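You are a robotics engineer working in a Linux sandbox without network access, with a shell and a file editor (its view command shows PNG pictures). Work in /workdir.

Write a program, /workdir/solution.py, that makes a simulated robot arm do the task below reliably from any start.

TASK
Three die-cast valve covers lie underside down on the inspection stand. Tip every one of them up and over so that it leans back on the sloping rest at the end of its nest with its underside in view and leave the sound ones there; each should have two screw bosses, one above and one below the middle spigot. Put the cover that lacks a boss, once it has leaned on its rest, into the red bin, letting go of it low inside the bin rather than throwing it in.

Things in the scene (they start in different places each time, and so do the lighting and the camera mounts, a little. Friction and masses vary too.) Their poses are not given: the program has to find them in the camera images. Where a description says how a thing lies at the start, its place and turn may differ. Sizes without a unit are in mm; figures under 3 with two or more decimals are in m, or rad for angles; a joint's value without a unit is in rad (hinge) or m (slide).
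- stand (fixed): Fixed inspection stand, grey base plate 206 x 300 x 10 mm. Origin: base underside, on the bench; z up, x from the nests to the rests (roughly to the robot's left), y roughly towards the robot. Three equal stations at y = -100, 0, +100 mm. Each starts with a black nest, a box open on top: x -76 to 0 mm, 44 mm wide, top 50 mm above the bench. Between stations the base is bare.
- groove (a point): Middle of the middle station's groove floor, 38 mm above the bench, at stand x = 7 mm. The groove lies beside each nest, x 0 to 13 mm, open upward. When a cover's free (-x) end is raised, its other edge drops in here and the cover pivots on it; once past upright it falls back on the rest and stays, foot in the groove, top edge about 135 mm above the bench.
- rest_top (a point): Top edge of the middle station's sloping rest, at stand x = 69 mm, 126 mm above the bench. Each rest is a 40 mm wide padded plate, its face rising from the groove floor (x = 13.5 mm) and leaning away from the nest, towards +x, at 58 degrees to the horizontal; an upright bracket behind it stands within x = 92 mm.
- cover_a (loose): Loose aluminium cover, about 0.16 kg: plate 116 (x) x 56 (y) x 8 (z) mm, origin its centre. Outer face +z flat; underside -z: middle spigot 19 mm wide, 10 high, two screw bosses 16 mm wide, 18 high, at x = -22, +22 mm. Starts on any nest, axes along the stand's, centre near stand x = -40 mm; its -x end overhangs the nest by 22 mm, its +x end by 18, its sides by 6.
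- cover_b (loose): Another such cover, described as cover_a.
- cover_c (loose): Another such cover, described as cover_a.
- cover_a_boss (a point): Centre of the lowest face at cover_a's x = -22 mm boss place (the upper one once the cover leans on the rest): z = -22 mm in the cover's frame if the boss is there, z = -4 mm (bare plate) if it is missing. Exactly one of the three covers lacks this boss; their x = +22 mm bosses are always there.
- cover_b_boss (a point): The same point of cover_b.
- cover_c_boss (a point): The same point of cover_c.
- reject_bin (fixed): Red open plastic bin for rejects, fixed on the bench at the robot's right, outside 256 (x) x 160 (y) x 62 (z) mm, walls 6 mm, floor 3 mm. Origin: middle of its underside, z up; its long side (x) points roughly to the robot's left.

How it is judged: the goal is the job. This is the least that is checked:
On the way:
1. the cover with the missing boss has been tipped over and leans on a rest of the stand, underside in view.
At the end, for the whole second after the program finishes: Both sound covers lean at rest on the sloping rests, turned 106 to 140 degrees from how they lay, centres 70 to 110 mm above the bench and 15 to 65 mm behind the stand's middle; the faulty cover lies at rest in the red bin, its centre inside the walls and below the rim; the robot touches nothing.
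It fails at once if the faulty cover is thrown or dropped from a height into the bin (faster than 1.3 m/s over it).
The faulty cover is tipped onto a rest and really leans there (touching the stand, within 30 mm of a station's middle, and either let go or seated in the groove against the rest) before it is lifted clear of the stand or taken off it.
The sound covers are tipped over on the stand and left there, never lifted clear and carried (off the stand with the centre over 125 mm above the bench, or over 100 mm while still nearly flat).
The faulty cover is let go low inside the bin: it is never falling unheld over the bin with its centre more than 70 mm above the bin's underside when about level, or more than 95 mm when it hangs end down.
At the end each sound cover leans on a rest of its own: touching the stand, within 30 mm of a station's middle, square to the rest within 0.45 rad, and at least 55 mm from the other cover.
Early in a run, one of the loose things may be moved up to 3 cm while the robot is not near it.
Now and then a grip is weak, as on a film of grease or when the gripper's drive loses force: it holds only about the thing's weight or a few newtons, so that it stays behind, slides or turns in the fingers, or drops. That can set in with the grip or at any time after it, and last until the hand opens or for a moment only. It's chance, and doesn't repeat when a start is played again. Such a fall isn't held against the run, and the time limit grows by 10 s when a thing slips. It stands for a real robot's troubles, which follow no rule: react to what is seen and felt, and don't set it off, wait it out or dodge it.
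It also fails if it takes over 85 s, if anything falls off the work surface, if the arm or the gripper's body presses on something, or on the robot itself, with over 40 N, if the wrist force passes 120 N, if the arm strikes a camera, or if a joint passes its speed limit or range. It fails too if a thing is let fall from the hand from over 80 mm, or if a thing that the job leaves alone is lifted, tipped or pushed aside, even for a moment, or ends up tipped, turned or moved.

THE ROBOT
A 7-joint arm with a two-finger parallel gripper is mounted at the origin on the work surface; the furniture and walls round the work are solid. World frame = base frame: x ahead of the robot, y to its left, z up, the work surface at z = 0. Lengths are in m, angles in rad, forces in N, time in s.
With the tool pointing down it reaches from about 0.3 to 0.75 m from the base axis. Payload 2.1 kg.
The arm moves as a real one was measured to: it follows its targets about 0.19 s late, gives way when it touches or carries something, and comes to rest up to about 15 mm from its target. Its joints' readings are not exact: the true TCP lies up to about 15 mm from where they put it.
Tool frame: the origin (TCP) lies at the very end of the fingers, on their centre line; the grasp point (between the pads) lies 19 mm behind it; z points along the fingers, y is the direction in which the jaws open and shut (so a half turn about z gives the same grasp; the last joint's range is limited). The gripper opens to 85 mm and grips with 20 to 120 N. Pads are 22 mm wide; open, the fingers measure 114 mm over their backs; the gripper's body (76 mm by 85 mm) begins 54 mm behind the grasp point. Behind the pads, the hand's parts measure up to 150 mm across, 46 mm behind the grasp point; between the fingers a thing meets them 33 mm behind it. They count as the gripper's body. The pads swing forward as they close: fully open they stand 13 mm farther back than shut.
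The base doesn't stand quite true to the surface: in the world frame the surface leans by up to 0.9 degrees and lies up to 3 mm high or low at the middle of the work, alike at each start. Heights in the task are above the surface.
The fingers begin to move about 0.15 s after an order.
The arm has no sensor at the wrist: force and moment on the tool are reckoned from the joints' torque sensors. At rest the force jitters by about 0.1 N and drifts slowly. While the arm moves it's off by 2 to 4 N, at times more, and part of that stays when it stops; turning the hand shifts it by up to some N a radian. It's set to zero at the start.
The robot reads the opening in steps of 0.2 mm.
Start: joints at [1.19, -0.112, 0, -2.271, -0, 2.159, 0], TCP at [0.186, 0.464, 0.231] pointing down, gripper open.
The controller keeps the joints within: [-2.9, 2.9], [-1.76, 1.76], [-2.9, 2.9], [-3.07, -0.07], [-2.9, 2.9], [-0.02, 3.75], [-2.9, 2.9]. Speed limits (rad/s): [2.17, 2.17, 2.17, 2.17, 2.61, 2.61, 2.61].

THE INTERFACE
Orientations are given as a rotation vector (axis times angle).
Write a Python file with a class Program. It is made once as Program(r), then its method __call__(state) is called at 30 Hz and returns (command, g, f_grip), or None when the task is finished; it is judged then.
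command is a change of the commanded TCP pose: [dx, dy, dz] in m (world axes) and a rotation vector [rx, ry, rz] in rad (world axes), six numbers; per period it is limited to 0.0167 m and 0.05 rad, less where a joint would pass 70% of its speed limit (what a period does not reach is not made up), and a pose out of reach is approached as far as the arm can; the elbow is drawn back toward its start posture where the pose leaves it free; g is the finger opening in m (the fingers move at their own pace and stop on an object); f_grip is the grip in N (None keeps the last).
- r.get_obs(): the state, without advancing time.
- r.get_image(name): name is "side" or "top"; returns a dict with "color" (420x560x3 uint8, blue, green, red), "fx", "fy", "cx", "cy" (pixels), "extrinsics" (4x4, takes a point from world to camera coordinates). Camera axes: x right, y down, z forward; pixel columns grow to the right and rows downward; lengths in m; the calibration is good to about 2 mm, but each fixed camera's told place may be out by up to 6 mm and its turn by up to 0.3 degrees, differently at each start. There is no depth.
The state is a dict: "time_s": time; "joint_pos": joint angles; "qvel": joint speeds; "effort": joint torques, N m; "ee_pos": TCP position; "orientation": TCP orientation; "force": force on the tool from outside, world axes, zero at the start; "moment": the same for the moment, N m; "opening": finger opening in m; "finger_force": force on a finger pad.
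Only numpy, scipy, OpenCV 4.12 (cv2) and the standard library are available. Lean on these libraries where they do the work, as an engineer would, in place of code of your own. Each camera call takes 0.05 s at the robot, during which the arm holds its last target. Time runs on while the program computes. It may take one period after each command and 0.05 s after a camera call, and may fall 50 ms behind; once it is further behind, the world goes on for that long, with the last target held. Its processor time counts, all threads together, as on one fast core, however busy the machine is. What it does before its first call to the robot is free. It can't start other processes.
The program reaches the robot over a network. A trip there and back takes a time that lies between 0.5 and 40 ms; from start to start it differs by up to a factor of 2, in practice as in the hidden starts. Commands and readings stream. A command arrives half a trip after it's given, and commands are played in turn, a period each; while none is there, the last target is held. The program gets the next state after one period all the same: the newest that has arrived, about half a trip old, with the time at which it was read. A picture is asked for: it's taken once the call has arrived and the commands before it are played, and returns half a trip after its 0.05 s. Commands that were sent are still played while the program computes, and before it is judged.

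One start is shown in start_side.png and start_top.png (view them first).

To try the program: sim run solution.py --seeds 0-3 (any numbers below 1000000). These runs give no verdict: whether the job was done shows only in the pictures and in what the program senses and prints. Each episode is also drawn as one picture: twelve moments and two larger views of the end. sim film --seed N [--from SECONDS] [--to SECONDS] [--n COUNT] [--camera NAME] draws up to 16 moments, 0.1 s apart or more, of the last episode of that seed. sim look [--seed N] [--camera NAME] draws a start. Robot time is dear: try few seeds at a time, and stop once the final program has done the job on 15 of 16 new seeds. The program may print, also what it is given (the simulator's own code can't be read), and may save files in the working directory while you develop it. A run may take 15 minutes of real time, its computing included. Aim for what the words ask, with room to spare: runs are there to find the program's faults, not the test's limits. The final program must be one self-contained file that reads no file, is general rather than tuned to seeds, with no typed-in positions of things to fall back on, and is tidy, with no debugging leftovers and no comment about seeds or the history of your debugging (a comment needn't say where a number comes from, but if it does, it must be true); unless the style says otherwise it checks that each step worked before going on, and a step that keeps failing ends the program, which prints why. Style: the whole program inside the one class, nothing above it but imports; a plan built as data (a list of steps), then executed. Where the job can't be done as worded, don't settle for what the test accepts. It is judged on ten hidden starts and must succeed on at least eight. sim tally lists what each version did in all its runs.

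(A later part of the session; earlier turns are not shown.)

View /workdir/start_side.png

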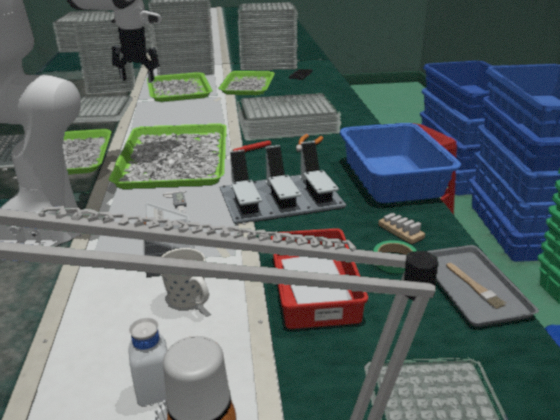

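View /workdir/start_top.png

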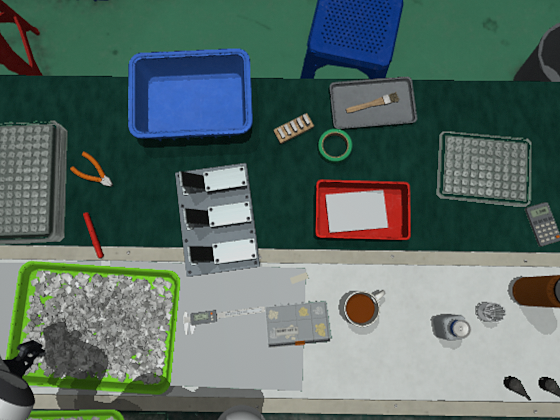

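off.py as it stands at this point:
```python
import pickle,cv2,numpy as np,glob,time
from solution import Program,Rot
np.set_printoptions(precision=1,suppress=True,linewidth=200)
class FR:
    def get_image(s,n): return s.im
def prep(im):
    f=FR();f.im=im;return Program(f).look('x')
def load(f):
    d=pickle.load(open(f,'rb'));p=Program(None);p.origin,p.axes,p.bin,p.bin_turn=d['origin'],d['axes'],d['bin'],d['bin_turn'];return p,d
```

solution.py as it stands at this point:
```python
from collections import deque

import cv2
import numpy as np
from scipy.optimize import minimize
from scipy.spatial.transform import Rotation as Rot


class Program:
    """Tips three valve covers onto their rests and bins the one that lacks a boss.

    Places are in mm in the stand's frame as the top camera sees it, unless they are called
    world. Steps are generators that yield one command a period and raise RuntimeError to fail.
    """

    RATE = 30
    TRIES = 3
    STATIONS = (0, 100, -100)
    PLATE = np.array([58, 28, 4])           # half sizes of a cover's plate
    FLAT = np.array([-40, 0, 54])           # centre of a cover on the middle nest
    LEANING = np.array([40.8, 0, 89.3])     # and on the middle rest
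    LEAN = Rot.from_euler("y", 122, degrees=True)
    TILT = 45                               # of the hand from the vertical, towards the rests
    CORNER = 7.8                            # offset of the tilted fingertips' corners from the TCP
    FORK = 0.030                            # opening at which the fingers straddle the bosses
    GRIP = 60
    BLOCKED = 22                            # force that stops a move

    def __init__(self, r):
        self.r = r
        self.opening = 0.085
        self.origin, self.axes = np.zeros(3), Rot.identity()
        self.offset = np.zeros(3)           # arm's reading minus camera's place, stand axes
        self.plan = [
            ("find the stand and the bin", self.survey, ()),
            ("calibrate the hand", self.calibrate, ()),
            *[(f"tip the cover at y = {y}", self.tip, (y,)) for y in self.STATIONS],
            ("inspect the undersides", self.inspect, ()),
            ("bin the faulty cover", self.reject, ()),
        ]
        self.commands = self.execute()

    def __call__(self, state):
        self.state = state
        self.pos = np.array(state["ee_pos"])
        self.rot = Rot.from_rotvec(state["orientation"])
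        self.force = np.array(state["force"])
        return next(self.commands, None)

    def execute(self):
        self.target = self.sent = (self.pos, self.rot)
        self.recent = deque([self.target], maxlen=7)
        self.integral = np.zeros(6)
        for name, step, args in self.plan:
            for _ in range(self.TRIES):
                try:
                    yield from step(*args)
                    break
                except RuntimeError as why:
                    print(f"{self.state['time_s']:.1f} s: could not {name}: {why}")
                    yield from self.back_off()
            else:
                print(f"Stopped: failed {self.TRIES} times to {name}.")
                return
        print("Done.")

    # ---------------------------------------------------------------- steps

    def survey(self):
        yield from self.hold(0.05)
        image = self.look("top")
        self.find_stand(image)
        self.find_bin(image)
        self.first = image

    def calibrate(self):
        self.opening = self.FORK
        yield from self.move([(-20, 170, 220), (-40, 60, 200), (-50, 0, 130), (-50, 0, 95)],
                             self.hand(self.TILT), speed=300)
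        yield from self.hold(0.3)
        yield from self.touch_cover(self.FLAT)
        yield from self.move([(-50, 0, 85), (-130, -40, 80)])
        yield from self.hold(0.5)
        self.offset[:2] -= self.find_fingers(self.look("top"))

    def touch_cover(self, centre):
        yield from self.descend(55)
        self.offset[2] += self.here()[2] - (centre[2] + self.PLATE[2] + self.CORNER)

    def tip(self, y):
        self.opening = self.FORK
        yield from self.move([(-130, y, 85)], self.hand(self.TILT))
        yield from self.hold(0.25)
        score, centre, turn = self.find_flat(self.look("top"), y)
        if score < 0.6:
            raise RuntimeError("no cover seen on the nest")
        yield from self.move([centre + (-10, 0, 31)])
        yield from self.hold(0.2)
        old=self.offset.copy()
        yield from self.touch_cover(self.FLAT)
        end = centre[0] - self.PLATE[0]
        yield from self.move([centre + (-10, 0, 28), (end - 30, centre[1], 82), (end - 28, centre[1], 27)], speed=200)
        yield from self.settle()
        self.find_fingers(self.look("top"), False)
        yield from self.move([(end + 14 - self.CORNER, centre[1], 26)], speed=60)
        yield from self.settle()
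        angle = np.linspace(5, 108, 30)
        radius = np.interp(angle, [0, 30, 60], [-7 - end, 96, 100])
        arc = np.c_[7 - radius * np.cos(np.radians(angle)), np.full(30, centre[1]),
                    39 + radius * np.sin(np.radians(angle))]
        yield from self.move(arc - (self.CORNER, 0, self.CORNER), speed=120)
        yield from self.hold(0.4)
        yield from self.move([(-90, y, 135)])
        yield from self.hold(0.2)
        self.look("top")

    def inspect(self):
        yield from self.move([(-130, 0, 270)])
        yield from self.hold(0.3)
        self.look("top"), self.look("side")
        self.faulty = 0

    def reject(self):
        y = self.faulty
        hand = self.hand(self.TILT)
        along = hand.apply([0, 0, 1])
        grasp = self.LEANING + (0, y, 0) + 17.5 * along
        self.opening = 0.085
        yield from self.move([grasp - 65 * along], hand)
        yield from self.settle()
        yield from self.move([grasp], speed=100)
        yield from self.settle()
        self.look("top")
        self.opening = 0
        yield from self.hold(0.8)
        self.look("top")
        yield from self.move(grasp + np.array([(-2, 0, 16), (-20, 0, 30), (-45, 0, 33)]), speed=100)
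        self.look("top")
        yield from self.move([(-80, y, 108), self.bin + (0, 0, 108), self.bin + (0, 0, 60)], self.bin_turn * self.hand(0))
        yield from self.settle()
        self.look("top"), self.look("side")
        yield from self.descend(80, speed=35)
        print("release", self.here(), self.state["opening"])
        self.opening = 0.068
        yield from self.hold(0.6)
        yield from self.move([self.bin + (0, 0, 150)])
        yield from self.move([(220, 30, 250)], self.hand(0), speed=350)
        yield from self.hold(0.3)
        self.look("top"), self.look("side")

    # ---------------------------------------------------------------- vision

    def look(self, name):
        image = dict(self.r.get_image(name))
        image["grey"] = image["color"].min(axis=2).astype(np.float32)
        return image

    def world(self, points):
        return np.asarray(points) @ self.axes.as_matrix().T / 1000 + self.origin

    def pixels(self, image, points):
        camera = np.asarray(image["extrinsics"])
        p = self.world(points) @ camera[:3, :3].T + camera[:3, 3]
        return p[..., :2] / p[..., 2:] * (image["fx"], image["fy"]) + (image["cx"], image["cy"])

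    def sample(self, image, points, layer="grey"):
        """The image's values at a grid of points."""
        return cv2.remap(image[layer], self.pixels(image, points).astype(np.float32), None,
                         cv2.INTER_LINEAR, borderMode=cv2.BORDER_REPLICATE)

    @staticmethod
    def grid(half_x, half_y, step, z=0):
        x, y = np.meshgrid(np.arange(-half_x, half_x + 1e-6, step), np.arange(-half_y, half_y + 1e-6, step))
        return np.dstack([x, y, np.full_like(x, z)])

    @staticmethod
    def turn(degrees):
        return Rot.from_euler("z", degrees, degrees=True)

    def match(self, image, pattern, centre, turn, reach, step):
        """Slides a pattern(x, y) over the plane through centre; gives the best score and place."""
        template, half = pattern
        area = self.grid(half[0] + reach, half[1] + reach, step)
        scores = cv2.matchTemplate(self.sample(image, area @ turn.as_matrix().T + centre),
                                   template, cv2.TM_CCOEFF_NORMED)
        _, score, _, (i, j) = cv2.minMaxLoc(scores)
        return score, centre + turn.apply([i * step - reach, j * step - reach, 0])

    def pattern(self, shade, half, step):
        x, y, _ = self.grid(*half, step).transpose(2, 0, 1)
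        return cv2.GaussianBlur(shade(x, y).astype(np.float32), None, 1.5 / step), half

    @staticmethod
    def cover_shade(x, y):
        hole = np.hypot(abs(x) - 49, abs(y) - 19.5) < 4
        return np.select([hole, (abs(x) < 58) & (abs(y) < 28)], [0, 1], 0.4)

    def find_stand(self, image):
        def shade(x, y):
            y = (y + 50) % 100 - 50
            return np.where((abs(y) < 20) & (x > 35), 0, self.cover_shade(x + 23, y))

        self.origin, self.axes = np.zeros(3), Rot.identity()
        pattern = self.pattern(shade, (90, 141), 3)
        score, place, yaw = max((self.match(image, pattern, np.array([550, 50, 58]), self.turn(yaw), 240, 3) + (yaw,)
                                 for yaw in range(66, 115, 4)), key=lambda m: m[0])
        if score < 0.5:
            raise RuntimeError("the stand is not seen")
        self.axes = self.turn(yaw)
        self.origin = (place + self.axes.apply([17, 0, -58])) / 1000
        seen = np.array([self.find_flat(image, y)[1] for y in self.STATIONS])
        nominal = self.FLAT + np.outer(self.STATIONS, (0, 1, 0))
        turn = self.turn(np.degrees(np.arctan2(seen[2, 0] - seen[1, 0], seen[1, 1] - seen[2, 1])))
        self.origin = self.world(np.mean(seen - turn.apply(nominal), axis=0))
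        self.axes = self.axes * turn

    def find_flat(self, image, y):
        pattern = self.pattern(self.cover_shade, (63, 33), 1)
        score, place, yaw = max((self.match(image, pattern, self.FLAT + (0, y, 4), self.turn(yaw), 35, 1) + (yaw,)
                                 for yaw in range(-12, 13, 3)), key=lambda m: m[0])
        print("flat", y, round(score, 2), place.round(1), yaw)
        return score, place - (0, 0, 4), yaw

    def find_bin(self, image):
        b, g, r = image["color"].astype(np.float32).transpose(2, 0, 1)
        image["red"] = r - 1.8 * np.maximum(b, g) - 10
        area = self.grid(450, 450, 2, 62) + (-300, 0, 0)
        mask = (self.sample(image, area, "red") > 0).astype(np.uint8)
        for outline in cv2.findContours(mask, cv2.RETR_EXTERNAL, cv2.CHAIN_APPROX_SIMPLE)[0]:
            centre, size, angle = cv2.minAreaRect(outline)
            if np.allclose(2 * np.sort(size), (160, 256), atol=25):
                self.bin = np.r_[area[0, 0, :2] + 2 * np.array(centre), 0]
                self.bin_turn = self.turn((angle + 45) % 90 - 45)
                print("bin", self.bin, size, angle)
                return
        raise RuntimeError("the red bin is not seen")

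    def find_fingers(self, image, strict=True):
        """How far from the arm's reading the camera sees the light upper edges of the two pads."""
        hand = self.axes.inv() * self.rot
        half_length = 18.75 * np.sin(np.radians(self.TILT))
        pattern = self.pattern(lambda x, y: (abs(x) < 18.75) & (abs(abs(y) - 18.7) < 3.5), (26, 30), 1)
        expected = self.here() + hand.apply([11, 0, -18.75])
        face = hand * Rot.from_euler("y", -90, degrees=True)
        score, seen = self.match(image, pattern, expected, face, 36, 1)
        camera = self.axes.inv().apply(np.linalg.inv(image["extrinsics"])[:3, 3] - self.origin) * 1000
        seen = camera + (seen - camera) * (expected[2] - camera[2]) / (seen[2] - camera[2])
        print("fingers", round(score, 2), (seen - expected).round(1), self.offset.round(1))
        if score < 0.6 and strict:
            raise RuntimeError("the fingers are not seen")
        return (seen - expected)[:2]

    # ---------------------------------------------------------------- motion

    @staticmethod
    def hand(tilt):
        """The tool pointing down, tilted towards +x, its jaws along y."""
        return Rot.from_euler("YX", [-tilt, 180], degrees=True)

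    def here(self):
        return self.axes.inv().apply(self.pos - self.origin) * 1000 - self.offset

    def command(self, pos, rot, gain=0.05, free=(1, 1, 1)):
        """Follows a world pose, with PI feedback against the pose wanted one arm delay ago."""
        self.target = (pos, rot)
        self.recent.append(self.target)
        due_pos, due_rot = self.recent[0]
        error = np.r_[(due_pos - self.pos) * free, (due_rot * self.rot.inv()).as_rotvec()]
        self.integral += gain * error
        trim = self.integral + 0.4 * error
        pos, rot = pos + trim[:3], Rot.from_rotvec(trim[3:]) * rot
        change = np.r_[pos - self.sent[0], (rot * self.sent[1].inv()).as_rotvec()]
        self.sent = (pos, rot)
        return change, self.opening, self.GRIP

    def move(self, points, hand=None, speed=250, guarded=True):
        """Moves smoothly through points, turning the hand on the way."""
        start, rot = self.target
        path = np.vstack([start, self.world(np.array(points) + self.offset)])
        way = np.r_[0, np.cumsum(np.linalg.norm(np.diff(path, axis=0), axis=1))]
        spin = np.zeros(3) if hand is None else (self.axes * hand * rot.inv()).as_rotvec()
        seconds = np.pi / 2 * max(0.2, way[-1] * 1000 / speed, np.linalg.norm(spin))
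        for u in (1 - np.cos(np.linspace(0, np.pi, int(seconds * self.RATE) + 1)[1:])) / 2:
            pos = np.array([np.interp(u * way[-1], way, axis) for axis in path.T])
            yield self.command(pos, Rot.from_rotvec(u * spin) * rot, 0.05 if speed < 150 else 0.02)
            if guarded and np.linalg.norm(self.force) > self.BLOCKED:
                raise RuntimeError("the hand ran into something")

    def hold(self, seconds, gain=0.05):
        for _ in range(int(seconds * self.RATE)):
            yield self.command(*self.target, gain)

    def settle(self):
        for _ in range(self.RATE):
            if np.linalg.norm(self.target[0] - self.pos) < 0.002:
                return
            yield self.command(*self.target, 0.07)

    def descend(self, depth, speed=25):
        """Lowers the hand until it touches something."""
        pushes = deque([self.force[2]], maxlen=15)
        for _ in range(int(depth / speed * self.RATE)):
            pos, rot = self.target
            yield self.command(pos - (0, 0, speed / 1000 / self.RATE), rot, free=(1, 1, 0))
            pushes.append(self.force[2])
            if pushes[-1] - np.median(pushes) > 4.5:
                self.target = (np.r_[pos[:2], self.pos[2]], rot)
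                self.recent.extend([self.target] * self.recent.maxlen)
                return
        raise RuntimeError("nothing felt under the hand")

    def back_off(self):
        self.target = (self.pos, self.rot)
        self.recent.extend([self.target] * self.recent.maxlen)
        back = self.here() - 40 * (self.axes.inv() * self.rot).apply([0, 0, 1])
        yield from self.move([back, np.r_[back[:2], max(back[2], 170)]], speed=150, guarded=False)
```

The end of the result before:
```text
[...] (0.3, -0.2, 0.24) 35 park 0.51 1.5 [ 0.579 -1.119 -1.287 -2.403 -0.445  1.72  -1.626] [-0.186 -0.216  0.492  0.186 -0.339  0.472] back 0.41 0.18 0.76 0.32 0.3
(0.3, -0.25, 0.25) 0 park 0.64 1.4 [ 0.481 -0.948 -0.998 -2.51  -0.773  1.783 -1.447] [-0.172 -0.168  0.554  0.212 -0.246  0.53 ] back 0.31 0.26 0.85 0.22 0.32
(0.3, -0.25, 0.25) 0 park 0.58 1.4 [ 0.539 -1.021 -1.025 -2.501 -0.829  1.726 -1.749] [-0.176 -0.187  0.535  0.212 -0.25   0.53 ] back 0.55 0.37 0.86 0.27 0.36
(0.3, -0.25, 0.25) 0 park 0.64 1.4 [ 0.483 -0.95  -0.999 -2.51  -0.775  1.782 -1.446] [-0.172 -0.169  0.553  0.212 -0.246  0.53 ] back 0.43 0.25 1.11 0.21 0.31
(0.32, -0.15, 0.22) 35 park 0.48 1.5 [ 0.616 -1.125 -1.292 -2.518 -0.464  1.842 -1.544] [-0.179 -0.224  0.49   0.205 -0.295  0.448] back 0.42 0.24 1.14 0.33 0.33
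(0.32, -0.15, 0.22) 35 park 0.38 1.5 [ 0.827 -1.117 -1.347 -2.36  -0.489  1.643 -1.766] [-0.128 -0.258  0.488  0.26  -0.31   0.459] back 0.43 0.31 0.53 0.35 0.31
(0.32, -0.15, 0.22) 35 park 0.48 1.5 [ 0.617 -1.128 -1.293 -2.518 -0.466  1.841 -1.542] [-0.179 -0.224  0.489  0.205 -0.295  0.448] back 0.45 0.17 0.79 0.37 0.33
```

```bash
cd /workdir; cat > solution.py <<'E'
from collections import deque
from itertools import combinations

import cv2
import numpy as np
from scipy.spatial.distance import cdist
from scipy.spatial.transform import Rotation as Rot


class Program:
    """Tips three valve covers onto their rests and bins the one that lacks a boss.

    Places are in mm in the stand's frame as the top camera sees it, and angles in degrees, unless
    they are called world. Steps are generators that yield one command a period; a step that finds
    it has not worked raises RuntimeError and is tried again.
    """

    RATE = 30
    TRIES = 4

    STATIONS = (0, -100, 100)
    FLAT = np.array([-40, 0, 54])           # centre of a cover on the middle nest
    LEANING = np.array([40.8, 0, 89.3])     # centre of a cover on the middle rest
    LEAN = Rot.from_euler("y", 122, degrees=True)
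    GROOVE = (7, 39)                        # x and z of the line a cover pivots about
    HALF_LENGTH, HALF_WIDTH, HALF_THICKNESS = 58, 28, 4
    HOLE = (49, 19.5)                       # the plate's four corner holes, from its centre
    BIN_HALF, BIN_RIM, BIN_WALL = np.array([128, 80]), 62, 6

    TIP_TILT = 35                           # steep enough for the hand to clear a bin close by
    PICK_TILT = 45
    FORK = 0.030                            # opening at which the fingers straddle the bosses
    WIDE, RELEASE = 0.080, 0.068
    HELD = (0.050, 0.061)                   # openings that mean a cover is between the pads
    GRIP = 60
    TOUCH, BLOCKED = 4.5, 22                # N
    SWING = (0.40, -0.10, 0.28)             # world; going by here avoids the shoulder singularity
    PARK = (0.30, -0.20, 0.24)              # world; leaves the top camera's view of the work clear

    def __init__(self, r):
        self.r = r
        self.opening = 0.085
        self.holding = False
        self.origin, self.axes = np.zeros(3), Rot.identity()
        self.offset = np.zeros(3)           # the arm's reading less the place the camera sees
        self.plan = [
            ("find the stand and the bin", self.survey, ()),
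            ("swing over to the stand", self.swing_over, ()),
            ("calibrate the hand", self.calibrate, ()),
            *[(f"tip the cover at y = {y}", self.tip, (y,)) for y in self.STATIONS],
            ("inspect the undersides", self.inspect, ()),
            ("bin the faulty cover", self.reject, ()),
            ("confirm that the sound covers still lean", self.confirm, ()),
        ]
        self.commands = self.execute()

    def __call__(self, state):
        self.state = state
        self.pos = np.array(state["ee_pos"])
        self.rot = Rot.from_rotvec(state["orientation"])
        self.force = np.array(state["force"])
        return next(self.commands, None)

    def execute(self):
        self.sent = (self.pos, self.rot)
        self.integral = np.zeros(6)
        self.halt()
        for name, step, args in self.plan:
            for _ in range(self.TRIES):
                try:
                    yield from step(*args)
                    break
                except RuntimeError as why:
                    print(f"{self.state['time_s']:.1f} s: could not {name}: {why}")
                    yield from self.back_off()
            else:
                print(f"Stopped: failed {self.TRIES} times to {name}.")
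                return
        print(f"Done: the cover from y = {self.faulty} is in the bin, the other two lean on their rests.")

    # ------------------------------------------------------------------ steps

    def survey(self):
        yield from self.hold(0.05)
        image = self.look("top")
        self.find_stand(image)
        self.find_bin(image)
        dots = self.find_dots(image)
        self.known_dots = dots[self.unproject(image, dots, 58)[:, 0] < -110]

    def swing_over(self):
        self.opening = self.FORK
        yield from self.move([self.local(self.SWING), (-135, -50, 110)], self.hand(self.TIP_TILT), speed=330)

    def calibrate(self):
        """Ties the arm's readings to the camera: x and y by sight, z by touching a cover."""
        yield from self.move([(-135, -50, 100)], self.hand(self.TIP_TILT))
        yield from self.settle(3)
        image = self.look("top")
        score, error = self.find_fingers(image)
        if score < 0.7:
            raise RuntimeError("the fingertips are not seen")
        self.offset -= error
        centre = self.find_flat(image, 0)
        yield from self.move([centre + (-5, 0, 36)])
        if not (yield from self.feel((0, 0, -1), 60, speed=30)):
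            raise RuntimeError("the cover is not felt")
        rise = self.here()[2] - self.corner()[2] - (centre[2] + self.HALF_THICKNESS)
        if abs(rise) > 22:
            raise RuntimeError("the cover is felt at the wrong height")
        self.offset[2] += rise
        yield from self.move([centre + (-5, 0, 26)])

    def tip(self, y):
        """Slips the fingertips under the cover's free end and sweeps it over past upright."""
        hand = self.hand(self.TIP_TILT)
        self.opening = self.FORK
        yield from self.move([(-140, y, 85)], hand)
        yield from self.settle(4)
        image = self.look("top")
        if self.find_leaning(image, y) is not None:
            return
        score, error = self.find_fingers(image)
        if score > 0.85:
            self.offset -= error
        x, middle, _ = self.find_flat(image, y)
        end = x - self.HALF_LENGTH

        # These are places of the fingertips' upper corner. It comes in along the fingers' axis.
        beside = np.array([end - 9, middle, 50])
        slope = hand.apply([0, 0, 1]) / np.cos(np.radians(self.TIP_TILT))
        under = np.array([end + 13, middle, 31])
        angle = np.linspace(5, 108, 30)
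        radius = np.interp(angle, [0, 30, 60], [self.GROOVE[0] - under[0], 96, 100])
        arc = np.c_[self.GROOVE[0] - radius * np.cos(np.radians(angle)), np.full(30, middle),
                    self.GROOVE[1] + radius * np.sin(np.radians(angle))]
        yield from self.move([beside - 15 * slope, beside + 19 * slope, under] - self.corner(), speed=90)
        yield from self.settle(2.5)
        yield from self.move(arc - self.corner(), speed=120)
        yield from self.hold(0.4)
        yield from self.move([(-90, y, 135)])
        yield from self.hold(0.2)
        if self.find_leaning(self.look("top"), y) is None:
            raise RuntimeError("it does not lean on its rest")

    def inspect(self):
        yield from self.move([(-130, 0, 270)], self.hand(self.PICK_TILT))
        yield from self.hold(0.3)
        top, side = self.look("top"), self.look("side")
        seen = np.array([[self.boss_evidence(image, y) for y in self.STATIONS] for image in (top, side)])
        if np.isnan(seen).all(axis=0).any():
            raise RuntimeError("a cover is not seen on its rest")
        evidence = np.nanmean(seen, axis=0)
        print("boss", seen.round(2).tolist())
        least, second, _ = np.sort(evidence)
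        if second - least < 0.25:
            raise RuntimeError(f"no cover clearly lacks a boss ({evidence.round(2)})")
        self.faulty = self.STATIONS[evidence.argmin()]
        self.known_dots = np.vstack([self.known_dots, self.find_dots(top)])

    def reject(self):
        """Takes the faulty cover from its rest, or from where it has slipped to, into the bin."""
        if not self.holding:
            centre = self.find_leaning(self.look("top"), self.faulty)
            if centre is not None:
                yield from self.pick_leaning(centre)
            else:
                centre, yaw, pitch = yield from self.search()
                if self.in_bin(centre):
                    return
                yield from self.pick_loose(centre, yaw, pitch)
        yield from self.put_in_bin()
        centre, _, _ = yield from self.search()
        if not self.in_bin(centre):
            raise RuntimeError("it lies outside the bin")

    def confirm(self):
        yield from self.hold(0.05)
        image = self.look("top")
        for y in self.STATIONS:
            if y != self.faulty and self.find_leaning(image, y) is None:
                raise RuntimeError(f"the cover at y = {y} is not on its rest")

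    # ------------------------------------------------------------------ parts of steps

    def pick_leaning(self, centre):
        yield from self.grasp(centre, self.hand(self.PICK_TILT))
        start = self.here()
        yield from self.move(start + np.array([(0, 0, 17), (-18, 0, 31), (-45, 0, 34)]), speed=110)
        yield from self.hold(0.15)
        image = self.look("top")
        upper_holes = self.LEAN.apply(self.holes(-1)[:2]) + centre + self.here() - start
        miss = cdist(self.pixels(image, upper_holes), self.find_dots(image)).min(axis=1).max()
        print("miss", round(miss, 1))
        if miss > 3.5:
            print("The cover has shifted in the fingers: carrying it higher.")
            yield from self.move([np.r_[self.here()[:2], 180]], speed=150)

    def pick_loose(self, centre, yaw, pitch):
        hand = self.turn(yaw) * self.hand(np.clip(-pitch, -25, 25))
        yield from self.move([np.r_[centre[:2] - 70 * hand.apply([0, 0, 1])[:2], 175]], hand, speed=220)
        yield from self.settle(6)
        yield from self.grasp(centre, hand)
        yield from self.move([np.r_[self.here()[:2], 130 if centre[0] < -150 else 170]], speed=150)

    def grasp(self, centre, hand):
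        """Grips a cover across its width, at its centre."""
        along = hand.apply([0, 0, 1])
        goal = centre + 17 * along
        self.opening = self.WIDE
        yield from self.move([goal - 90 * along, goal - 55 * along], hand)
        yield from self.settle(3)
        if (yield from self.feel(along, 55, speed=50)):
            if (goal - self.here()) @ along > 18:
                raise RuntimeError("the fingers are stopped short of it")
            yield from self.move([self.here() - 8 * along])     # the pads swing forward as they shut
        yield from self.settle(2.5)
        self.opening = 0
        yield from self.hold(0.7)
        if not self.HELD[0] < self.state["opening"] < self.HELD[1]:
            self.opening = self.WIDE
            yield from self.hold(0.6)
            raise RuntimeError("the fingers did not close on it")
        self.holding = True

    def put_in_bin(self):
        x, y, z = self.here()
        z = max(z, 108)
        yield from self.move([(min(x, -80), y, z), self.bin + (0, 0, z)], self.bin_turn * self.hand(0), speed=300)
        yield from self.settle(8)
        if not (yield from self.feel((0, 0, -1), z + 35, speed=55)):
            raise RuntimeError("the bin's floor is not felt")
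        print("release", self.here().round(1))
        self.holding = False
        self.opening = self.RELEASE
        yield from self.hold(0.6)
        yield from self.move([self.here() + (0, 0, 125)], speed=200)

    def search(self):
        """Moves the arm out of view and gives the faulty cover's centre, yaw and pitch."""
        x, y, z = self.here()
        yield from self.move([(x, y, max(z, 190)), self.local(self.PARK)], self.hand(self.TIP_TILT), speed=300)
        yield from self.hold(0.25)
        return self.find_loose(self.look("top"))

    def back_off(self):
        """Draws the hand back along its fingers and up, away from the rests."""
        self.halt()
        if self.here()[2] < 165:
            back = self.here() - 40 * (self.axes.inv() * self.rot).apply([0, 0, 1])
            yield from self.move([back, (min(back[0], -90), back[1], max(back[2], 170))], guarded=False)
        yield from self.hold(0.3)

    # ------------------------------------------------------------------ geometry

    @staticmethod
    def turn(yaw):
        return Rot.from_euler("z", yaw, degrees=True)

    @staticmethod
    def hand(tilt):
        """The tool pointing down and tilted towards +x, its jaws along y."""
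        return Rot.from_euler("YX", [-tilt, 180], degrees=True)

    def corner(self):
        """From the TCP to the fingertips' upper corner while tipping."""
        return self.hand(self.TIP_TILT).apply([11, 0, 0])

    def holes(self, face):
        """The corner holes on the plate's +z or -z face, in the cover's frame, -x end first."""
        signs = np.array([(-1, -1, face), (-1, 1, face), (1, -1, face), (1, 1, face)])
        return signs * (*self.HOLE, self.HALF_THICKNESS)

    def world(self, points):
        return np.asarray(points) @ self.axes.as_matrix().T / 1000 + self.origin

    def local(self, points):
        return (np.asarray(points) - self.origin) @ self.axes.as_matrix() * 1000

    def here(self):
        return self.local(self.pos) - self.offset

    def bin_margin(self, points):
        """How far points lie inside the bin's outline."""
        inside = ((points - self.bin) @ self.bin_turn.as_matrix())[..., :2]
        return (self.BIN_HALF - abs(inside)).min(axis=-1)

    def in_bin(self, centre):
        return self.bin_margin(centre) > self.BIN_WALL and centre[2] < self.BIN_RIM - 5

    def ground(self, points):
        """Height of the bench, stand or bin under points."""
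        x, y = points[..., 0], points[..., 1]
        on_stand = (abs(x) < 103) & (abs(y) < 150)
        on_station = on_stand & (abs((y + 50) % 100 - 50) < 22) & (x > -76) & (x < 69)
        margin = self.bin_margin(points)
        rest = 38 + np.maximum(x - 13.5, 0) * np.tan(np.radians(58))
        return np.select([on_station & (x < 0), on_station, on_stand, margin > self.BIN_WALL, margin > 0],
                         [50, rest, 10, 3, self.BIN_RIM], 0)

    # ------------------------------------------------------------------ vision

    def look(self, name):
        image = dict(self.r.get_image(name))
        image["grey"] = image["color"].min(axis=2).astype(np.float32)
        return image

    def pixels(self, image, points):
        camera = np.asarray(image["extrinsics"])
        p = self.world(points) @ camera[:3, :3].T + camera[:3, 3]
        return p[..., :2] / p[..., 2:] * (image["fx"], image["fy"]) + (image["cx"], image["cy"])

    def unproject(self, image, pixels, z):
        """Where the rays through pixels reach the height z."""
        camera = np.linalg.inv(image["extrinsics"])
        flat = (np.atleast_2d(pixels) - (image["cx"], image["cy"])) / (image["fx"], image["fy"])
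        rays = np.c_[flat, np.ones(len(flat))] @ camera[:3, :3].T @ self.axes.as_matrix()
        eye = self.local(camera[:3, 3])
        return eye + rays * ((z - eye[2]) / rays[:, 2])[:, None]

    def sample(self, image, points, layer="grey"):
        """The image's values at a grid of points."""
        return cv2.remap(image[layer], self.pixels(image, points).astype(np.float32), None,
                         cv2.INTER_LINEAR, borderMode=cv2.BORDER_REPLICATE)

    @staticmethod
    def grid(half_x, half_y, step):
        x, y = np.meshgrid(np.arange(-half_x, half_x + 1e-6, step), np.arange(-half_y, half_y + 1e-6, step))
        return np.dstack([x, y, np.zeros_like(x)])

    def match(self, image, shade, half, centre, plane, reach, step=1):
        """Slides the pattern shade(x, y) about centre in a plane; gives the best score and place.

        Where shade is NaN the pattern is not compared.
        """
        x, y, _ = self.grid(*half, step).transpose(2, 0, 1)
        pattern = shade(x, y).astype(np.float32)
        unknown = np.isnan(pattern)
        pattern = cv2.GaussianBlur(np.nan_to_num(pattern, nan=1), None, 1.5 / step)
        view = self.sample(image, self.grid(half[0] + reach, half[1] + reach, step) @ plane.as_matrix().T + centre)
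        scores = cv2.matchTemplate(view, pattern, cv2.TM_CCOEFF_NORMED,
                                   mask=(~unknown).astype(np.float32) if unknown.any() else None)
        _, score, _, (i, j) = cv2.minMaxLoc(np.nan_to_num(scores, posinf=0))
        return score, centre + plane.apply([i * step - reach, j * step - reach, 0])

    def plate_shade(self, x, y):
        hole = np.hypot(abs(x) - self.HOLE[0], abs(y) - self.HOLE[1]) < 4
        return np.select([hole, (abs(x) < self.HALF_LENGTH) & (abs(y) < self.HALF_WIDTH)], [0, 1], 0.4)

    def find_stand(self, image):
        """Sets the stand's frame from the row of light covers and black rests."""
        def shade(x, y):
            y = (y + 50) % 100 - 50
            return np.where((abs(y) < 20) & (x > 35), 0, self.plate_shade(x + 23, y))

        self.origin, self.axes = np.zeros(3), Rot.identity()
        in_reach = np.array([525, 50, 58])
        score, place, yaw = max((self.match(image, shade, (90, 141), in_reach, self.turn(yaw), 240, 3) + (yaw,)
                                 for yaw in range(66, 115, 4)), key=lambda found: found[0])
        if score < 0.5:
            raise RuntimeError("the stand is not seen")
        self.axes = self.turn(yaw)
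        self.origin = (place + self.axes.apply([17, 0, -58])) / 1000
        seen = np.array([self.find_flat(image, y) for y in (-100, 0, 100)])
        row = seen[2] - seen[0]
        turn = self.turn(np.degrees(np.arctan2(-row[0], row[1])))
        self.origin = self.world(seen.mean(axis=0) - turn.apply(self.FLAT))
        self.axes = self.axes * turn

    def find_bin(self, image):
        blue, green, red = image["color"].astype(np.float32).transpose(2, 0, 1)
        image["red"] = red - 1.8 * np.maximum(blue, green) - 10
        area = self.grid(450, 450, 2) + (-300, 0, self.BIN_RIM)
        mask = (self.sample(image, area, "red") > 0).astype(np.uint8)
        for outline in cv2.findContours(mask, cv2.RETR_EXTERNAL, cv2.CHAIN_APPROX_SIMPLE)[0]:
            centre, size, angle = cv2.minAreaRect(outline)
            if np.allclose(sorted(size, reverse=True), self.BIN_HALF, atol=12):
                self.bin = np.r_[area[0, 0, :2] + 2 * np.array(centre), 0]
                self.bin_turn = self.turn((angle + 45) % 90 - 45)
                return
        raise RuntimeError("the red bin is not seen")

    def find_fingers(self, image):
        """Score, and how far from the arm's reading the pads' two light upper edges are seen."""
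        def shade(x, y):
            return (abs(x) < 18.75) & (abs(abs(y) - 500 * self.FORK - 3.7) < 3.5)

        hand = self.axes.inv() * self.rot
        expected = self.here() + hand.apply([11, 0, -18.75])
        face = hand * Rot.from_euler("y", -90, degrees=True)
        score, seen = self.match(image, shade, (26, 30), expected, face, 45)
        error = self.unproject(image, self.pixels(image, seen), expected[2])[0] - expected
        print("fingers", round(score, 2), error.round(1), self.offset.round(1))
        return score, error

    def find_flat(self, image, y):
        """Centre of the cover lying on a nest."""
        face = np.array([0, 0, self.HALF_THICKNESS])
        score, place = max((self.match(image, self.plate_shade, (63, 33), self.FLAT + face + (0, y, 0),
                                       self.turn(yaw), 35) for yaw in range(-12, 13, 4)), key=lambda found: found[0])
        print("flat", y, round(score, 2), place.round(1))
        if score < 0.6:
            raise RuntimeError(f"no cover is seen on the nest at y = {y}")
        return place - face

    def match_leaning(self, image, y, reach):
        """Score and centre of a cover on a rest, going by the corner holes of its underside."""
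        def shade(x, y):
            return np.where((abs(y) < 14) & (x > -40), np.nan, self.plate_shade(x, y))

        face = self.LEAN.apply([0, 0, -self.HALF_THICKNESS])
        score, place = self.match(image, shade, (54, 25), self.LEANING + face + (0, y, 0), self.LEAN, reach)
        print("lean", y, round(score, 2), (place - face - self.LEANING).round(1))
        return score, place - face

    def find_leaning(self, image, y):
        """Centre of the cover seated on a rest, or None."""
        score, centre = self.match_leaning(image, y, 20)
        if score < 0.55 or abs(centre[2] - self.LEANING[2]) > 12:
            return None
        return np.r_[centre[:2], self.LEANING[2]]

    def boss_evidence(self, image, y):
        """Darkness of the upper boss's screw hole as a share of the lower one's; NaN if unseen."""
        score, centre = self.match_leaning(image, y, 26)
        if score < 0.45:
            return np.nan

        def patch(place, half):
            return self.sample(image, (self.grid(*half, 1) + place) @ self.LEAN.as_matrix().T + centre)

        plate = np.median(patch((-44, 0, -4), (6, 12)))
        upper, lower = (plate - patch((x, 0, -22), (3, 4)).min() for x in (-22, 22))
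        return np.clip(upper / max(lower, 1), 0, 1)

    @staticmethod
    def find_dots(image):
        """Pixel positions of small dark spots on a light ground."""
        grey = image["grey"]
        ground = cv2.morphologyEx(grey, cv2.MORPH_CLOSE, np.ones((5, 5), np.uint8))
        depth = cv2.GaussianBlur(ground - grey, None, 0.8)
        peaks = (depth == cv2.dilate(depth, np.ones((3, 3), np.uint8))) & (depth > 0.22 * ground) & (ground > 45)
        rows, columns = np.indices(grey.shape, np.float32)
        weight = depth ** 2
        sums = [cv2.blur(weight * layer, (5, 5))[peaks] for layer in (columns, rows, 1)]
        return np.c_[sums[0], sums[1]] / sums[2][:, None]

    def find_loose(self, image):
        """Centre, yaw and pitch of the cover whose four corner holes are new in the picture."""
        dots = self.find_dots(image)
        places = self.unproject(image, dots, 25)
        new = ((cdist(dots, self.known_dots).min(axis=1) > 1.5) & (abs(places[:, 1]) < 280)
               & (places[:, 0] > self.bin[0] - 200) & (places[:, 0] < 130))
        dots, places = dots[new], places[new]
        pairs = np.argwhere(np.triu(abs(cdist(places, places) - 2 * self.HOLE[1]) < 6))
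        fits = []
        for (a, b), (c, d) in combinations(pairs, 2):
            if (places[b] - places[a]) @ (places[d] - places[c]) < 0:
                c, d = d, c
            first, second = places[b] - places[a], places[d] - places[c]
            if np.linalg.norm(first - second) < 6 and 35 < np.linalg.norm(places[c] - places[a]) < 108:
                fits.append(self.fit_loose(image, dots[[a, b, c, d]], first + second))
        print("loose", len(dots), [(round(f[0], 1), f[1].round(0), round(f[2]), f[3]) for f in sorted(fits, key=lambda f: f[0])[:3]])
        if not fits or min(fit[0] for fit in fits) > 40:
            raise RuntimeError("the faulty cover is not seen")
        return min(fits, key=lambda fit: fit[0])[1:]

    def fit_loose(self, image, dots, across):
        """Misfit, centre, yaw and pitch of a plate that shows these holes and is borne at both ends."""
        yaw = (np.degrees(np.arctan2(-across[0], across[1])) + 120) % 180 - 120
        heights, pitches = np.arange(8, 105, 3), np.arange(-66, 67, 3)
        faces = self.unproject(image, np.tile(dots.mean(axis=0), (len(heights), 1)), heights)[:, None, None]
        turns = (self.turn(yaw) * Rot.from_euler("y", pitches[:, None], degrees=True)).as_matrix()

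        def placed(points):
            return faces + points @ turns.transpose(0, 2, 1)

        holes = self.pixels(image, placed(self.holes(0)))
        misfit = 3 * ((holes[..., None, :] - dots) ** 2).sum(axis=-1).min(axis=-1).sum(axis=-1)
        underside = self.grid(55, 20, 5)[::4].reshape(-1, 3) - (0, 0, 2 * self.HALF_THICKNESS)
        for side in (-1, 1):
            points = placed(underside[side * underside[:, 0] > 0])
            misfit += np.minimum(((points[..., 2] - self.ground(points)).min(axis=-1) / 3) ** 2, 12)
        i, j = np.unravel_index(misfit.argmin(), misfit.shape)
        return misfit[i, j], faces[i, 0, 0] - self.HALF_THICKNESS * turns[j][:, 2], yaw, pitches[j]

    # ------------------------------------------------------------------ motion

    def halt(self):
        self.target = (self.pos, self.rot)
        self.recent = deque([self.target] * 7, maxlen=7)

    def command(self, pos, rot, gain=0.05, free=np.zeros(3)):
        """Follows a world pose, with PI feedback against the pose wanted one arm delay ago.

        There is no feedback along the direction `free`.
        """
        self.target = (pos, rot)
        self.recent.append(self.target)
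        due_pos, due_rot = self.recent[0]
        lag = due_pos - self.pos
        error = np.r_[lag - (lag @ free) * free, (due_rot * self.rot.inv()).as_rotvec()]
        self.integral += gain * error
        trim = self.integral + 0.4 * error
        pos, rot = pos + trim[:3], Rot.from_rotvec(trim[3:]) * rot
        change = np.r_[pos - self.sent[0], (rot * self.sent[1].inv()).as_rotvec()]
        self.sent = (pos, rot)
        return change, self.opening, self.GRIP

    def watch(self):
        if self.holding and self.state["opening"] < self.HELD[0] - 0.005:
            self.holding = False
            raise RuntimeError("it slipped out of the fingers")
        if np.linalg.norm(self.force) > self.BLOCKED:
            raise RuntimeError("the hand ran into something")

    def move(self, points, hand=None, speed=250, guarded=True):
        """Moves smoothly through points, turning the hand on the way."""
        start, rot = self.target
        path = np.vstack([start, self.world(np.array(points) + self.offset)])
        way = np.r_[0, np.cumsum(np.linalg.norm(np.diff(path, axis=0), axis=1))]
        spin = np.zeros(3) if hand is None else (self.axes * hand * rot.inv()).as_rotvec()
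        seconds = np.pi / 2 * max(0.2, way[-1] * 1000 / speed, np.linalg.norm(spin))
        for u in (1 - np.cos(np.linspace(0, np.pi, int(seconds * self.RATE) + 1)[1:])) / 2:
            pos = np.array([np.interp(u * way[-1], way, axis) for axis in path.T])
            yield self.command(pos, Rot.from_rotvec(u * spin) * rot, 0.05 if speed < 150 else 0.02)
            if guarded:
                self.watch()

    def hold(self, seconds):
        for _ in range(int(seconds * self.RATE)):
            yield self.command(*self.target)

    def settle(self, tolerance):
        """Waits until the hand is nearly still within tolerance of its target."""
        for _ in range(2 * self.RATE):
            before = self.pos
            yield self.command(*self.target, 0.07)
            self.watch()
            error = 1000 * np.linalg.norm(self.target[0] - self.pos)
            if error < tolerance and np.linalg.norm(self.pos - before) < 0.0006:
                return
        if error > tolerance + 5:
            raise RuntimeError("the hand does not reach its place")

    def feel(self, direction, distance, speed):
        """Advances until the hand is pushed back and slowed; tells whether that happened."""
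        direction = self.axes.apply(direction)
        step = speed / 1000 / self.RATE
        steps = int(distance / 1000 / step)
        pushes, travel = deque(maxlen=40), deque(maxlen=3)
        for i in range(steps + self.recent.maxlen):
            pos, rot = self.target
            yield self.command(pos + direction * step * (i < steps), rot, free=direction)
            pushes.append(-self.force @ direction)
            travel.append(self.pos @ direction)
            if pushes[-1] - np.median(pushes) > self.TOUCH and travel[-1] - travel[0] < 1.2 * step:
                self.halt()
                return True
            self.watch()
        return False
E
cat > t1.py <<'E'
from off import *
for f in sorted(glob.glob('d/r*.pkl')):
    p,d=load(f);ims=[(m[0],prep(m[1])) for m in d['ims']];print(f)
    k=[i for i,m in enumerate(ims) if m[0]=='side'][0]
    t=time.time()
    print([[round(float(p.boss_evidence(ims[i][1],y)),2) for y in p.STATIONS] for i in(k-1,k)],time.time()-t)
    print('flat:');p.find_leaning(ims[0][1],0);p.find_leaning(ims[0][1],100);print('empty');p.find_leaning(ims[-2][1],0)
    dots=p.find_dots(ims[0][1]);p.known_dots=np.vstack([dots[p.unproject(ims[0][1],dots,58)[:,0]<-110],p.find_dots(ims[k-1][1])])
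    t=time.time()
    try:print(p.find_loose(ims[-2][1]),p.bin,time.time()-t)
    except RuntimeError as e:print(e)
E
python3 t1.py
```

```text
d/r5436_553.pkl
lean 0 0.91 [-0.5  0.  -0.8]
lean -100 0.88 [ -1.1 -98.   -1.7]
lean 100 0.91 [ -0.5 101.   -0.8]
lean 0 0.88 [-2.1 -3.  -3.4]
lean -100 0.86 [  -2.1 -101.    -3.4]
lean 100 0.88 [-2.6 97.  -4.2]
[[0.02, 1.0, 1.0], [0.05, 1.0, 0.93]] 0.17456650733947754
flat:
lean 0 0.01 [10.6 -6.  17. ]
lean 100 0.01 [10.1 84.  16.1]
empty
lean 0 0.01 [-1.6  5.  -2.5]
loose 23 [(np.float64(952.9), array([ 24., 209.,   6.]), 55, np.int64(66))]
the faulty cover is not seen
d/r5545_702.pkl
lean 0 0.94 [0.5 0.  0.8]
lean -100 0.93 [   0. -100.    0.]
lean 100 0.96 [-0.5 99.  -0.8]
lean 0 0.91 [2.1 5.  3.4]
lean -100 0.87 [  2.6 -94.    4.2]
lean 100 0.88 [  1.6 104.    2.5]
[[0.99, 0.02, 0.99], [1.0, 0.01, 0.92]] 0.14951658248901367
flat:
lean 0 0.0 [-1.6 -4.  -2.5]
lean 100 -0.02 [-0.5 99.  -0.8]
empty
lean 0 0.05 [-10.6   0.  -17. ]
loose 35 [(np.float64(724.3), array([-127.,  206.,    6.]), 49, np.int64(66)), (np.float64(726.3), array([-128.,  207.,    6.]), 49, np.int64(66)), (np.float64(1118.2), array([-119.,  200.,    6.]), 47, np.int64(66))]
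the faulty cover is not seen
d/r5565_1596.pkl
lean 0 0.93 [-1.1 -1.  -1.7]
lean -100 0.89 [  -1.6 -105.    -2.5]
lean 100 0.94 [ -0.5 101.   -0.8]
lean 0 0.85 [ -4.2 -10.   -6.8]
lean -100 0.83 [  -4.2 -114.    -6.8]
lean 100 0.87 [-3.7 93.  -5.9]
[[1.0, 0.13, 0.94], [1.0, 0.03, 0.97]] 0.15229320526123047
flat:
lean 0 0.03 [ 0. -4.  0.]
lean 100 0.0 [-0.5 98.  -0.8]
empty
lean 0 0.08 [-0.5  5.  -0.8]
loose 17 []
the faulty cover is not seen
```

```bash
cd /workdir; cat > t2.py <<'E'
from off import *
import sys
o=[]
for f in sys.argv[1:]:
    p,d=load(f);im=prep([m for m in d['ims'] if m[0]=='top'][-1][1]);dots=p.find_dots(im)
    u,v=p.pixels(im,p.bin).astype(int);c=cv2.resize(im['color'][v-40:v+40,u-60:u+60],None,fx=5,fy=5,interpolation=cv2.INTER_NEAREST);e=c.copy()
    for q in dots:cv2.circle(e,tuple(((q-(u-60,v-40)+.5)*5).astype(int)),8,(0,255,0))
    o.append(cv2.vconcat([c,e]))
cv2.imwrite('z.png',cv2.hconcat(o))
E
python3 t2.py d/r*.pkl
```

View /workdir/z.png

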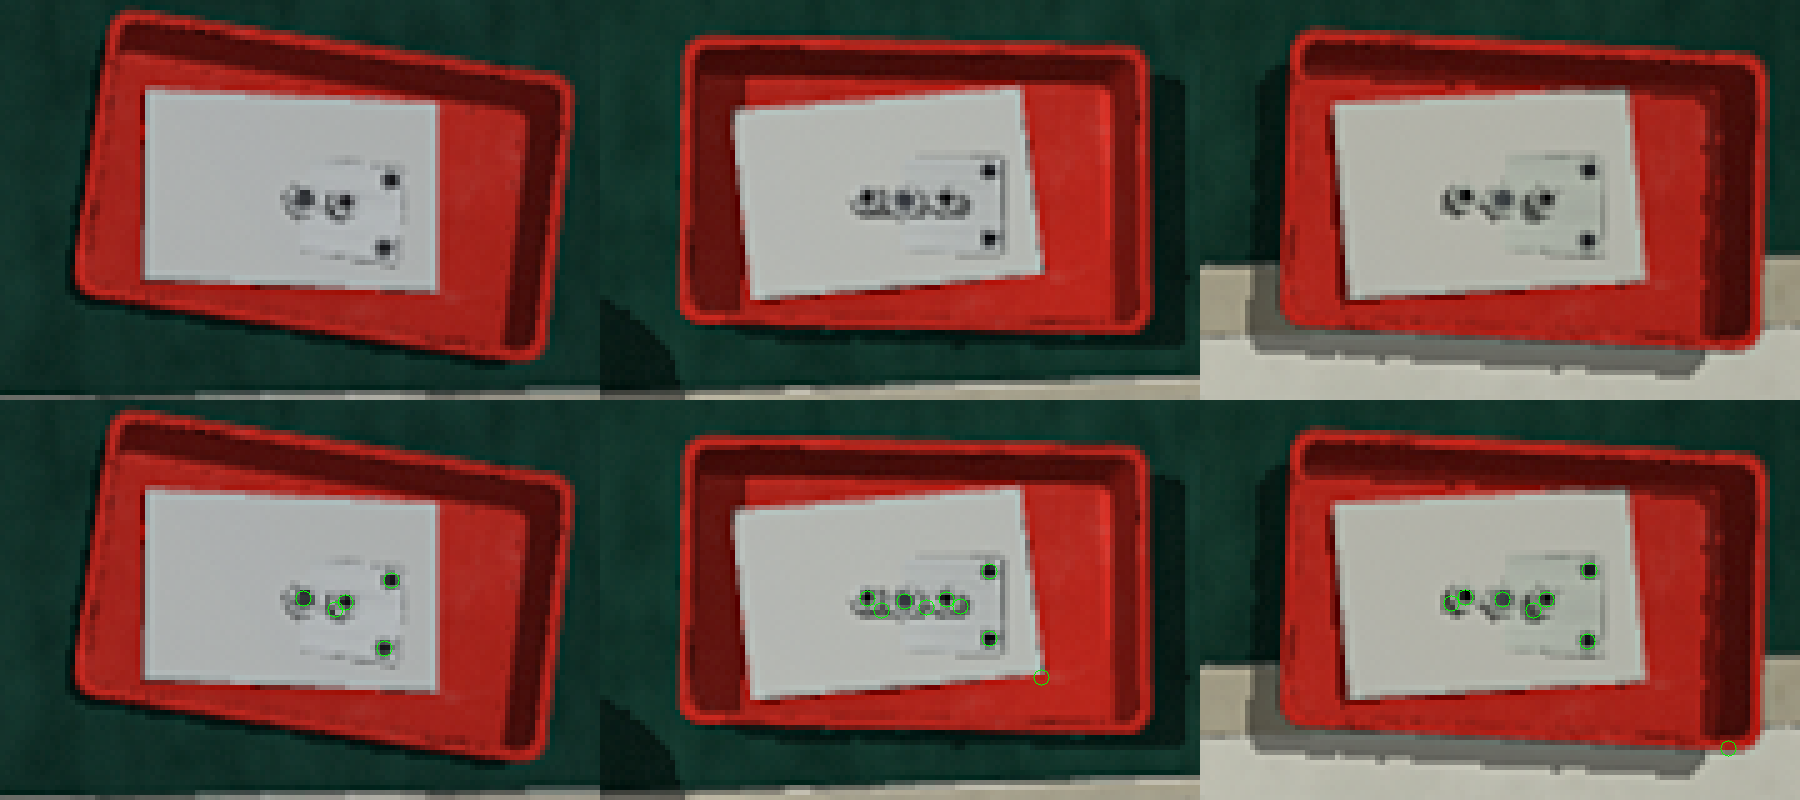

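```bash
cd /workdir; python3 - <<'E'
s=open('solution.py').read()
old=s[s.index('        if not fits or min(fit[0]'):s.index('    def fit_loose')]
new='''        best = min(fits, key=lambda fit: fit[0], default=(np.inf,))
        if best[0] < 40:
            return best[1:]
        binned = places[self.bin_margin(places) > 2 * self.BIN_WALL]
        if len(binned) >= 2:                # the sheet lining the bin can hide some of the holes
            return binned.mean(axis=0), 0, 0
        raise RuntimeError("the faulty cover is not seen")

'''
open('solution.py','w').write(s.replace(old,new))
E
mkdir -p d/old; mv d/r*.pkl d/old; cat solution.py devtail.py > dev.py; sim run dev.py --seeds 1,2,4,5
```

```text
seed 1: ran (13.77 s, 0.21 s of it while the program computed)
  peaks (forces smoothed over 0.04 s; joint_speed as a share of its limit): {'wrist_N': 3.78, 'joint_speed': 0.61}
  printed:
    flat -100 0.91 [-39. -97.  58.]
    flat 0 0.91 [-39.  -1.  58.]
    flat 100 0.93 [-41. 101.  58.]
    fingers 0.17 [19.3 50.9 -0. ] [0. 0. 0.]
    5.7 s: could not calibrate the hand: the fingertips are not seen
    fingers 0.2 [ -6.8 -33.4   0. ] [0. 0. 0.]
    7.8 s: could not calibrate the hand: the fingertips are not seen
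    fingers 0.23 [16.3  9.5  0. ] [0. 0. 0.]
    9.7 s: could not calibrate the hand: the fingertips are not seen
    fingers 0.37 [17.6 10.2  0. ] [0. 0. 0.]
    11.6 s: could not calibrate the hand: the fingertips are not seen
    Stopped: failed 4 times to calibrate the hand.
    r5566_1598 yaw 98.6 q2min -0.85 q4 -2.76 -1.64
seed 2: ran (44.91 s, 0.27 s of it while the program computed)
  peaks (forces smoothed over 0.04 s; joint_speed as a share of its limit): {'wrist_N': 8.13, 'joint_speed': 0.72}
  printed:
    flat -100 0.91 [ -42. -100.   58.]
    flat 0 0.91 [-42.   0.  58.]
    flat 100 0.91 [-41. 101.  58.]
    fingers 0.96 [ 4.3 -0.7 -0. ] [0. 0. 0.]
    flat 0 0.91 [-40.   0.  58.]
    lean 0 0.0 [-1.1 -3.  -1.7]
    fingers 0.96 [-0.5 -0.1 -0. ] [-4.3  0.7 -0. ]
    flat 0 0.92 [-40.  -1.  58.]
    lean 0 0.94 [-0.5 -2.  -0.8]
    lean -100 0.09 [  -0.5 -104.    -0.8]
    fingers 0.96 [ 0.6 -0.8 -0. ] [-3.8  0.8 -0. ]
    flat -100 0.91 [ -39. -101.   58.]
    lean -100 0.95 [   0.5 -100.     0.8]
    lean 100 -0.02 [ -1.1 100.   -1.7]
    fingers 0.41 [ 22.7 -16.   -0. ] [-4.3  1.7 -0. ]
    flat 100 0.91 [-40. 100.  58.]
    lean 100 0.96 [ -1.1 100.   -1.7]
    lean 0 0.94 [-0.5 -2.  -0.8]
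    lean -100 0.95 [   0.5 -100.     0.8]
    lean 100 0.96 [ -1.1 100.   -1.7]
    lean 0 0.89 [2.1 3.  3.4]
    lean -100 0.9 [  2.6 -95.    4.2]
    lean 100 0.88 [  1.1 105.    1.7]
    boss [[1.0, 0.0, 1.0], [1.0, 0.0, 0.8799999952316284]]
    lean -100 0.95 [   0.5 -100.     0.8]
    miss 0.4
    release [-316.3  -89.9    2.1]
    loose 26 []
    lean 0 0.94 [-0.5 -2.  -0.8]
    lean 100 0.96 [ -1.1 100.   -1.7]
    Done: the cover from y = -100 is in the bin, the other two lean on their rests.
    r5549_703 yaw 81.7 q2min -1.11 q4 -2.80 -1.63
seed 4: ran (45.28 s, 0.46 s of it while the program computed)
  peaks (forces smoothed over 0.04 s; joint_speed as a share of its limit): {'wrist_N': 10.19, 'joint_speed': 0.72}
  printed:
    flat -100 0.9 [-41. -99.  58.]
    flat 0 0.88 [-39.   0.  58.]
    flat 100 0.89 [-39.  98.  58.]
    fingers 0.96 [ 1.5 10.5 -0. ] [0. 0. 0.]
    flat 0 0.89 [-39.   0.  58.]
    lean 0 0.07 [10.6  6.  17. ]
    fingers 0.95 [ 0. -0. -0.] [ -1.5 -10.5   0.3]
    flat 0 0.89 [-39.  -1.  58.]
    lean 0 0.96 [-1.6 -3.  -2.5]
    lean -100 0.11 [  -1.1 -102.    -1.7]
    fingers 0.95 [-0.5 -0.2 -0. ] [ -1.5 -10.5   0.3]
    flat -100 0.9 [-40. -99.  58.]
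    lean -100 0.94 [  -1.1 -100.    -1.7]
    lean 100 0.07 [10.6 90.  17. ]
    fingers 0.52 [20.1 36.6  0. ] [ -1.  -10.3   0.3]
    flat 100 0.89 [-40.  99.  58.]
    lean 100 0.94 [-1.6 99.  -2.5]
    lean 0 0.95 [-1.6 -3.  -2.5]
    lean -100 0.95 [  -1.1 -100.    -1.7]
    lean 100 0.94 [-1.6 99.  -2.5]
    lean 0 0.88 [-0.5 -5.  -0.8]
    lean -100 0.9 [   0. -103.    0.]
    lean 100 0.88 [-1.1 97.  -1.7]
    boss [[0.949999988079071, 0.10000000149011612, 0.9800000190734863], [0.9800000190734863, 0.009999999776482582, 0.9300000071525574]]
    lean -100 0.95 [  -1.1 -100.    -1.7]
    miss 0.4
    release [-334.8  -36.3    1.2]
    loose 28 [(np.float64(646.2), array([-490.,  222.,    6.]), 47, np.int64(-66))]
    lean 0 0.95 [-1.6 -3.  -2.5]
    lean 100 0.94 [-1.6 99.  -2.5]
    Done: the cover from y = -100 is in the bin, the other two lean on their rests.
    r5717_972 yaw 81.4 q2min -1.15 q4 -2.80 -1.69
seed 5: ran (46.14 s, 0.13 s of it while the program computed)
  peaks (forces smoothed over 0.04 s; joint_speed as a share of its limit): {'wrist_N': 9.7, 'joint_speed': 0.72}
  printed:
    flat -100 0.92 [-40. -99.  58.]
    flat 0 0.9 [-41.   1.  58.]
    flat 100 0.89 [-40.  98.  58.]
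    fingers 0.95 [0.5 5.2 0. ] [0. 0. 0.]
    flat 0 0.9 [-40.   1.  58.]
    lean 0 0.08 [10.6 16.  17. ]
    fingers 0.93 [-0. -0.  0.] [-0.5 -5.2  0.3]
    flat 0 0.91 [-40.   0.  58.]
    lean 0 0.96 [0. 0. 0.]
    lean -100 0.12 [ 10.6 -96.   17. ]
    fingers 0.95 [ 0.5  0.2 -0. ] [-0.5 -5.2  0.3]
    flat -100 0.92 [-40. -99.  58.]
    lean -100 0.94 [  -0.5 -100.    -0.8]
    lean 100 0.04 [10.6 80.  17. ]
    fingers 0.43 [-2.1 15.7 -0. ] [-1.  -5.4  0.3]
    flat 100 0.89 [-40.  98.  58.]
    lean 100 0.96 [ 0.5 99.   0.8]
    lean 0 0.96 [0. 0. 0.]
    lean -100 0.94 [  -0.5 -100.    -0.8]
    lean 100 0.96 [ 0.5 99.   0.8]
    lean 0 0.88 [2.6 4.  4.2]
    lean -100 0.87 [  3.2 -96.    5.1]
    lean 100 0.88 [  2.1 103.    3.4]
    boss [[0.8999999761581421, 1.0, 0.10000000149011612], [0.9599999785423279, 0.949999988079071, 0.029999999329447746]]
    lean 100 0.96 [ 0.5 99.   0.8]
    miss 0.6
    release [-452.2  -69.9    3.6]
    loose 37 [(np.float64(736.2), array([-568.,  198.,    6.]), -95, np.int64(66))]
    lean 0 0.96 [0. 0. 0.]
    lean -100 0.94 [  -0.5 -100.    -0.8]
    Done: the cover from y = 100 is in the bin, the other two lean on their rests.
    r5698_1327 yaw 86.0 q2min -1.17 q4 -2.79 -1.40
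seed 1 drawn, picture: /workdir/pics/film_14_1.png
seed 2 drawn, picture: /workdir/pics/film_14_2.png
seed 4 drawn, picture: /workdir/pics/film_14_4.png
seed 5 drawn, picture: /workdir/pics/film_14_5.png
4 run
```

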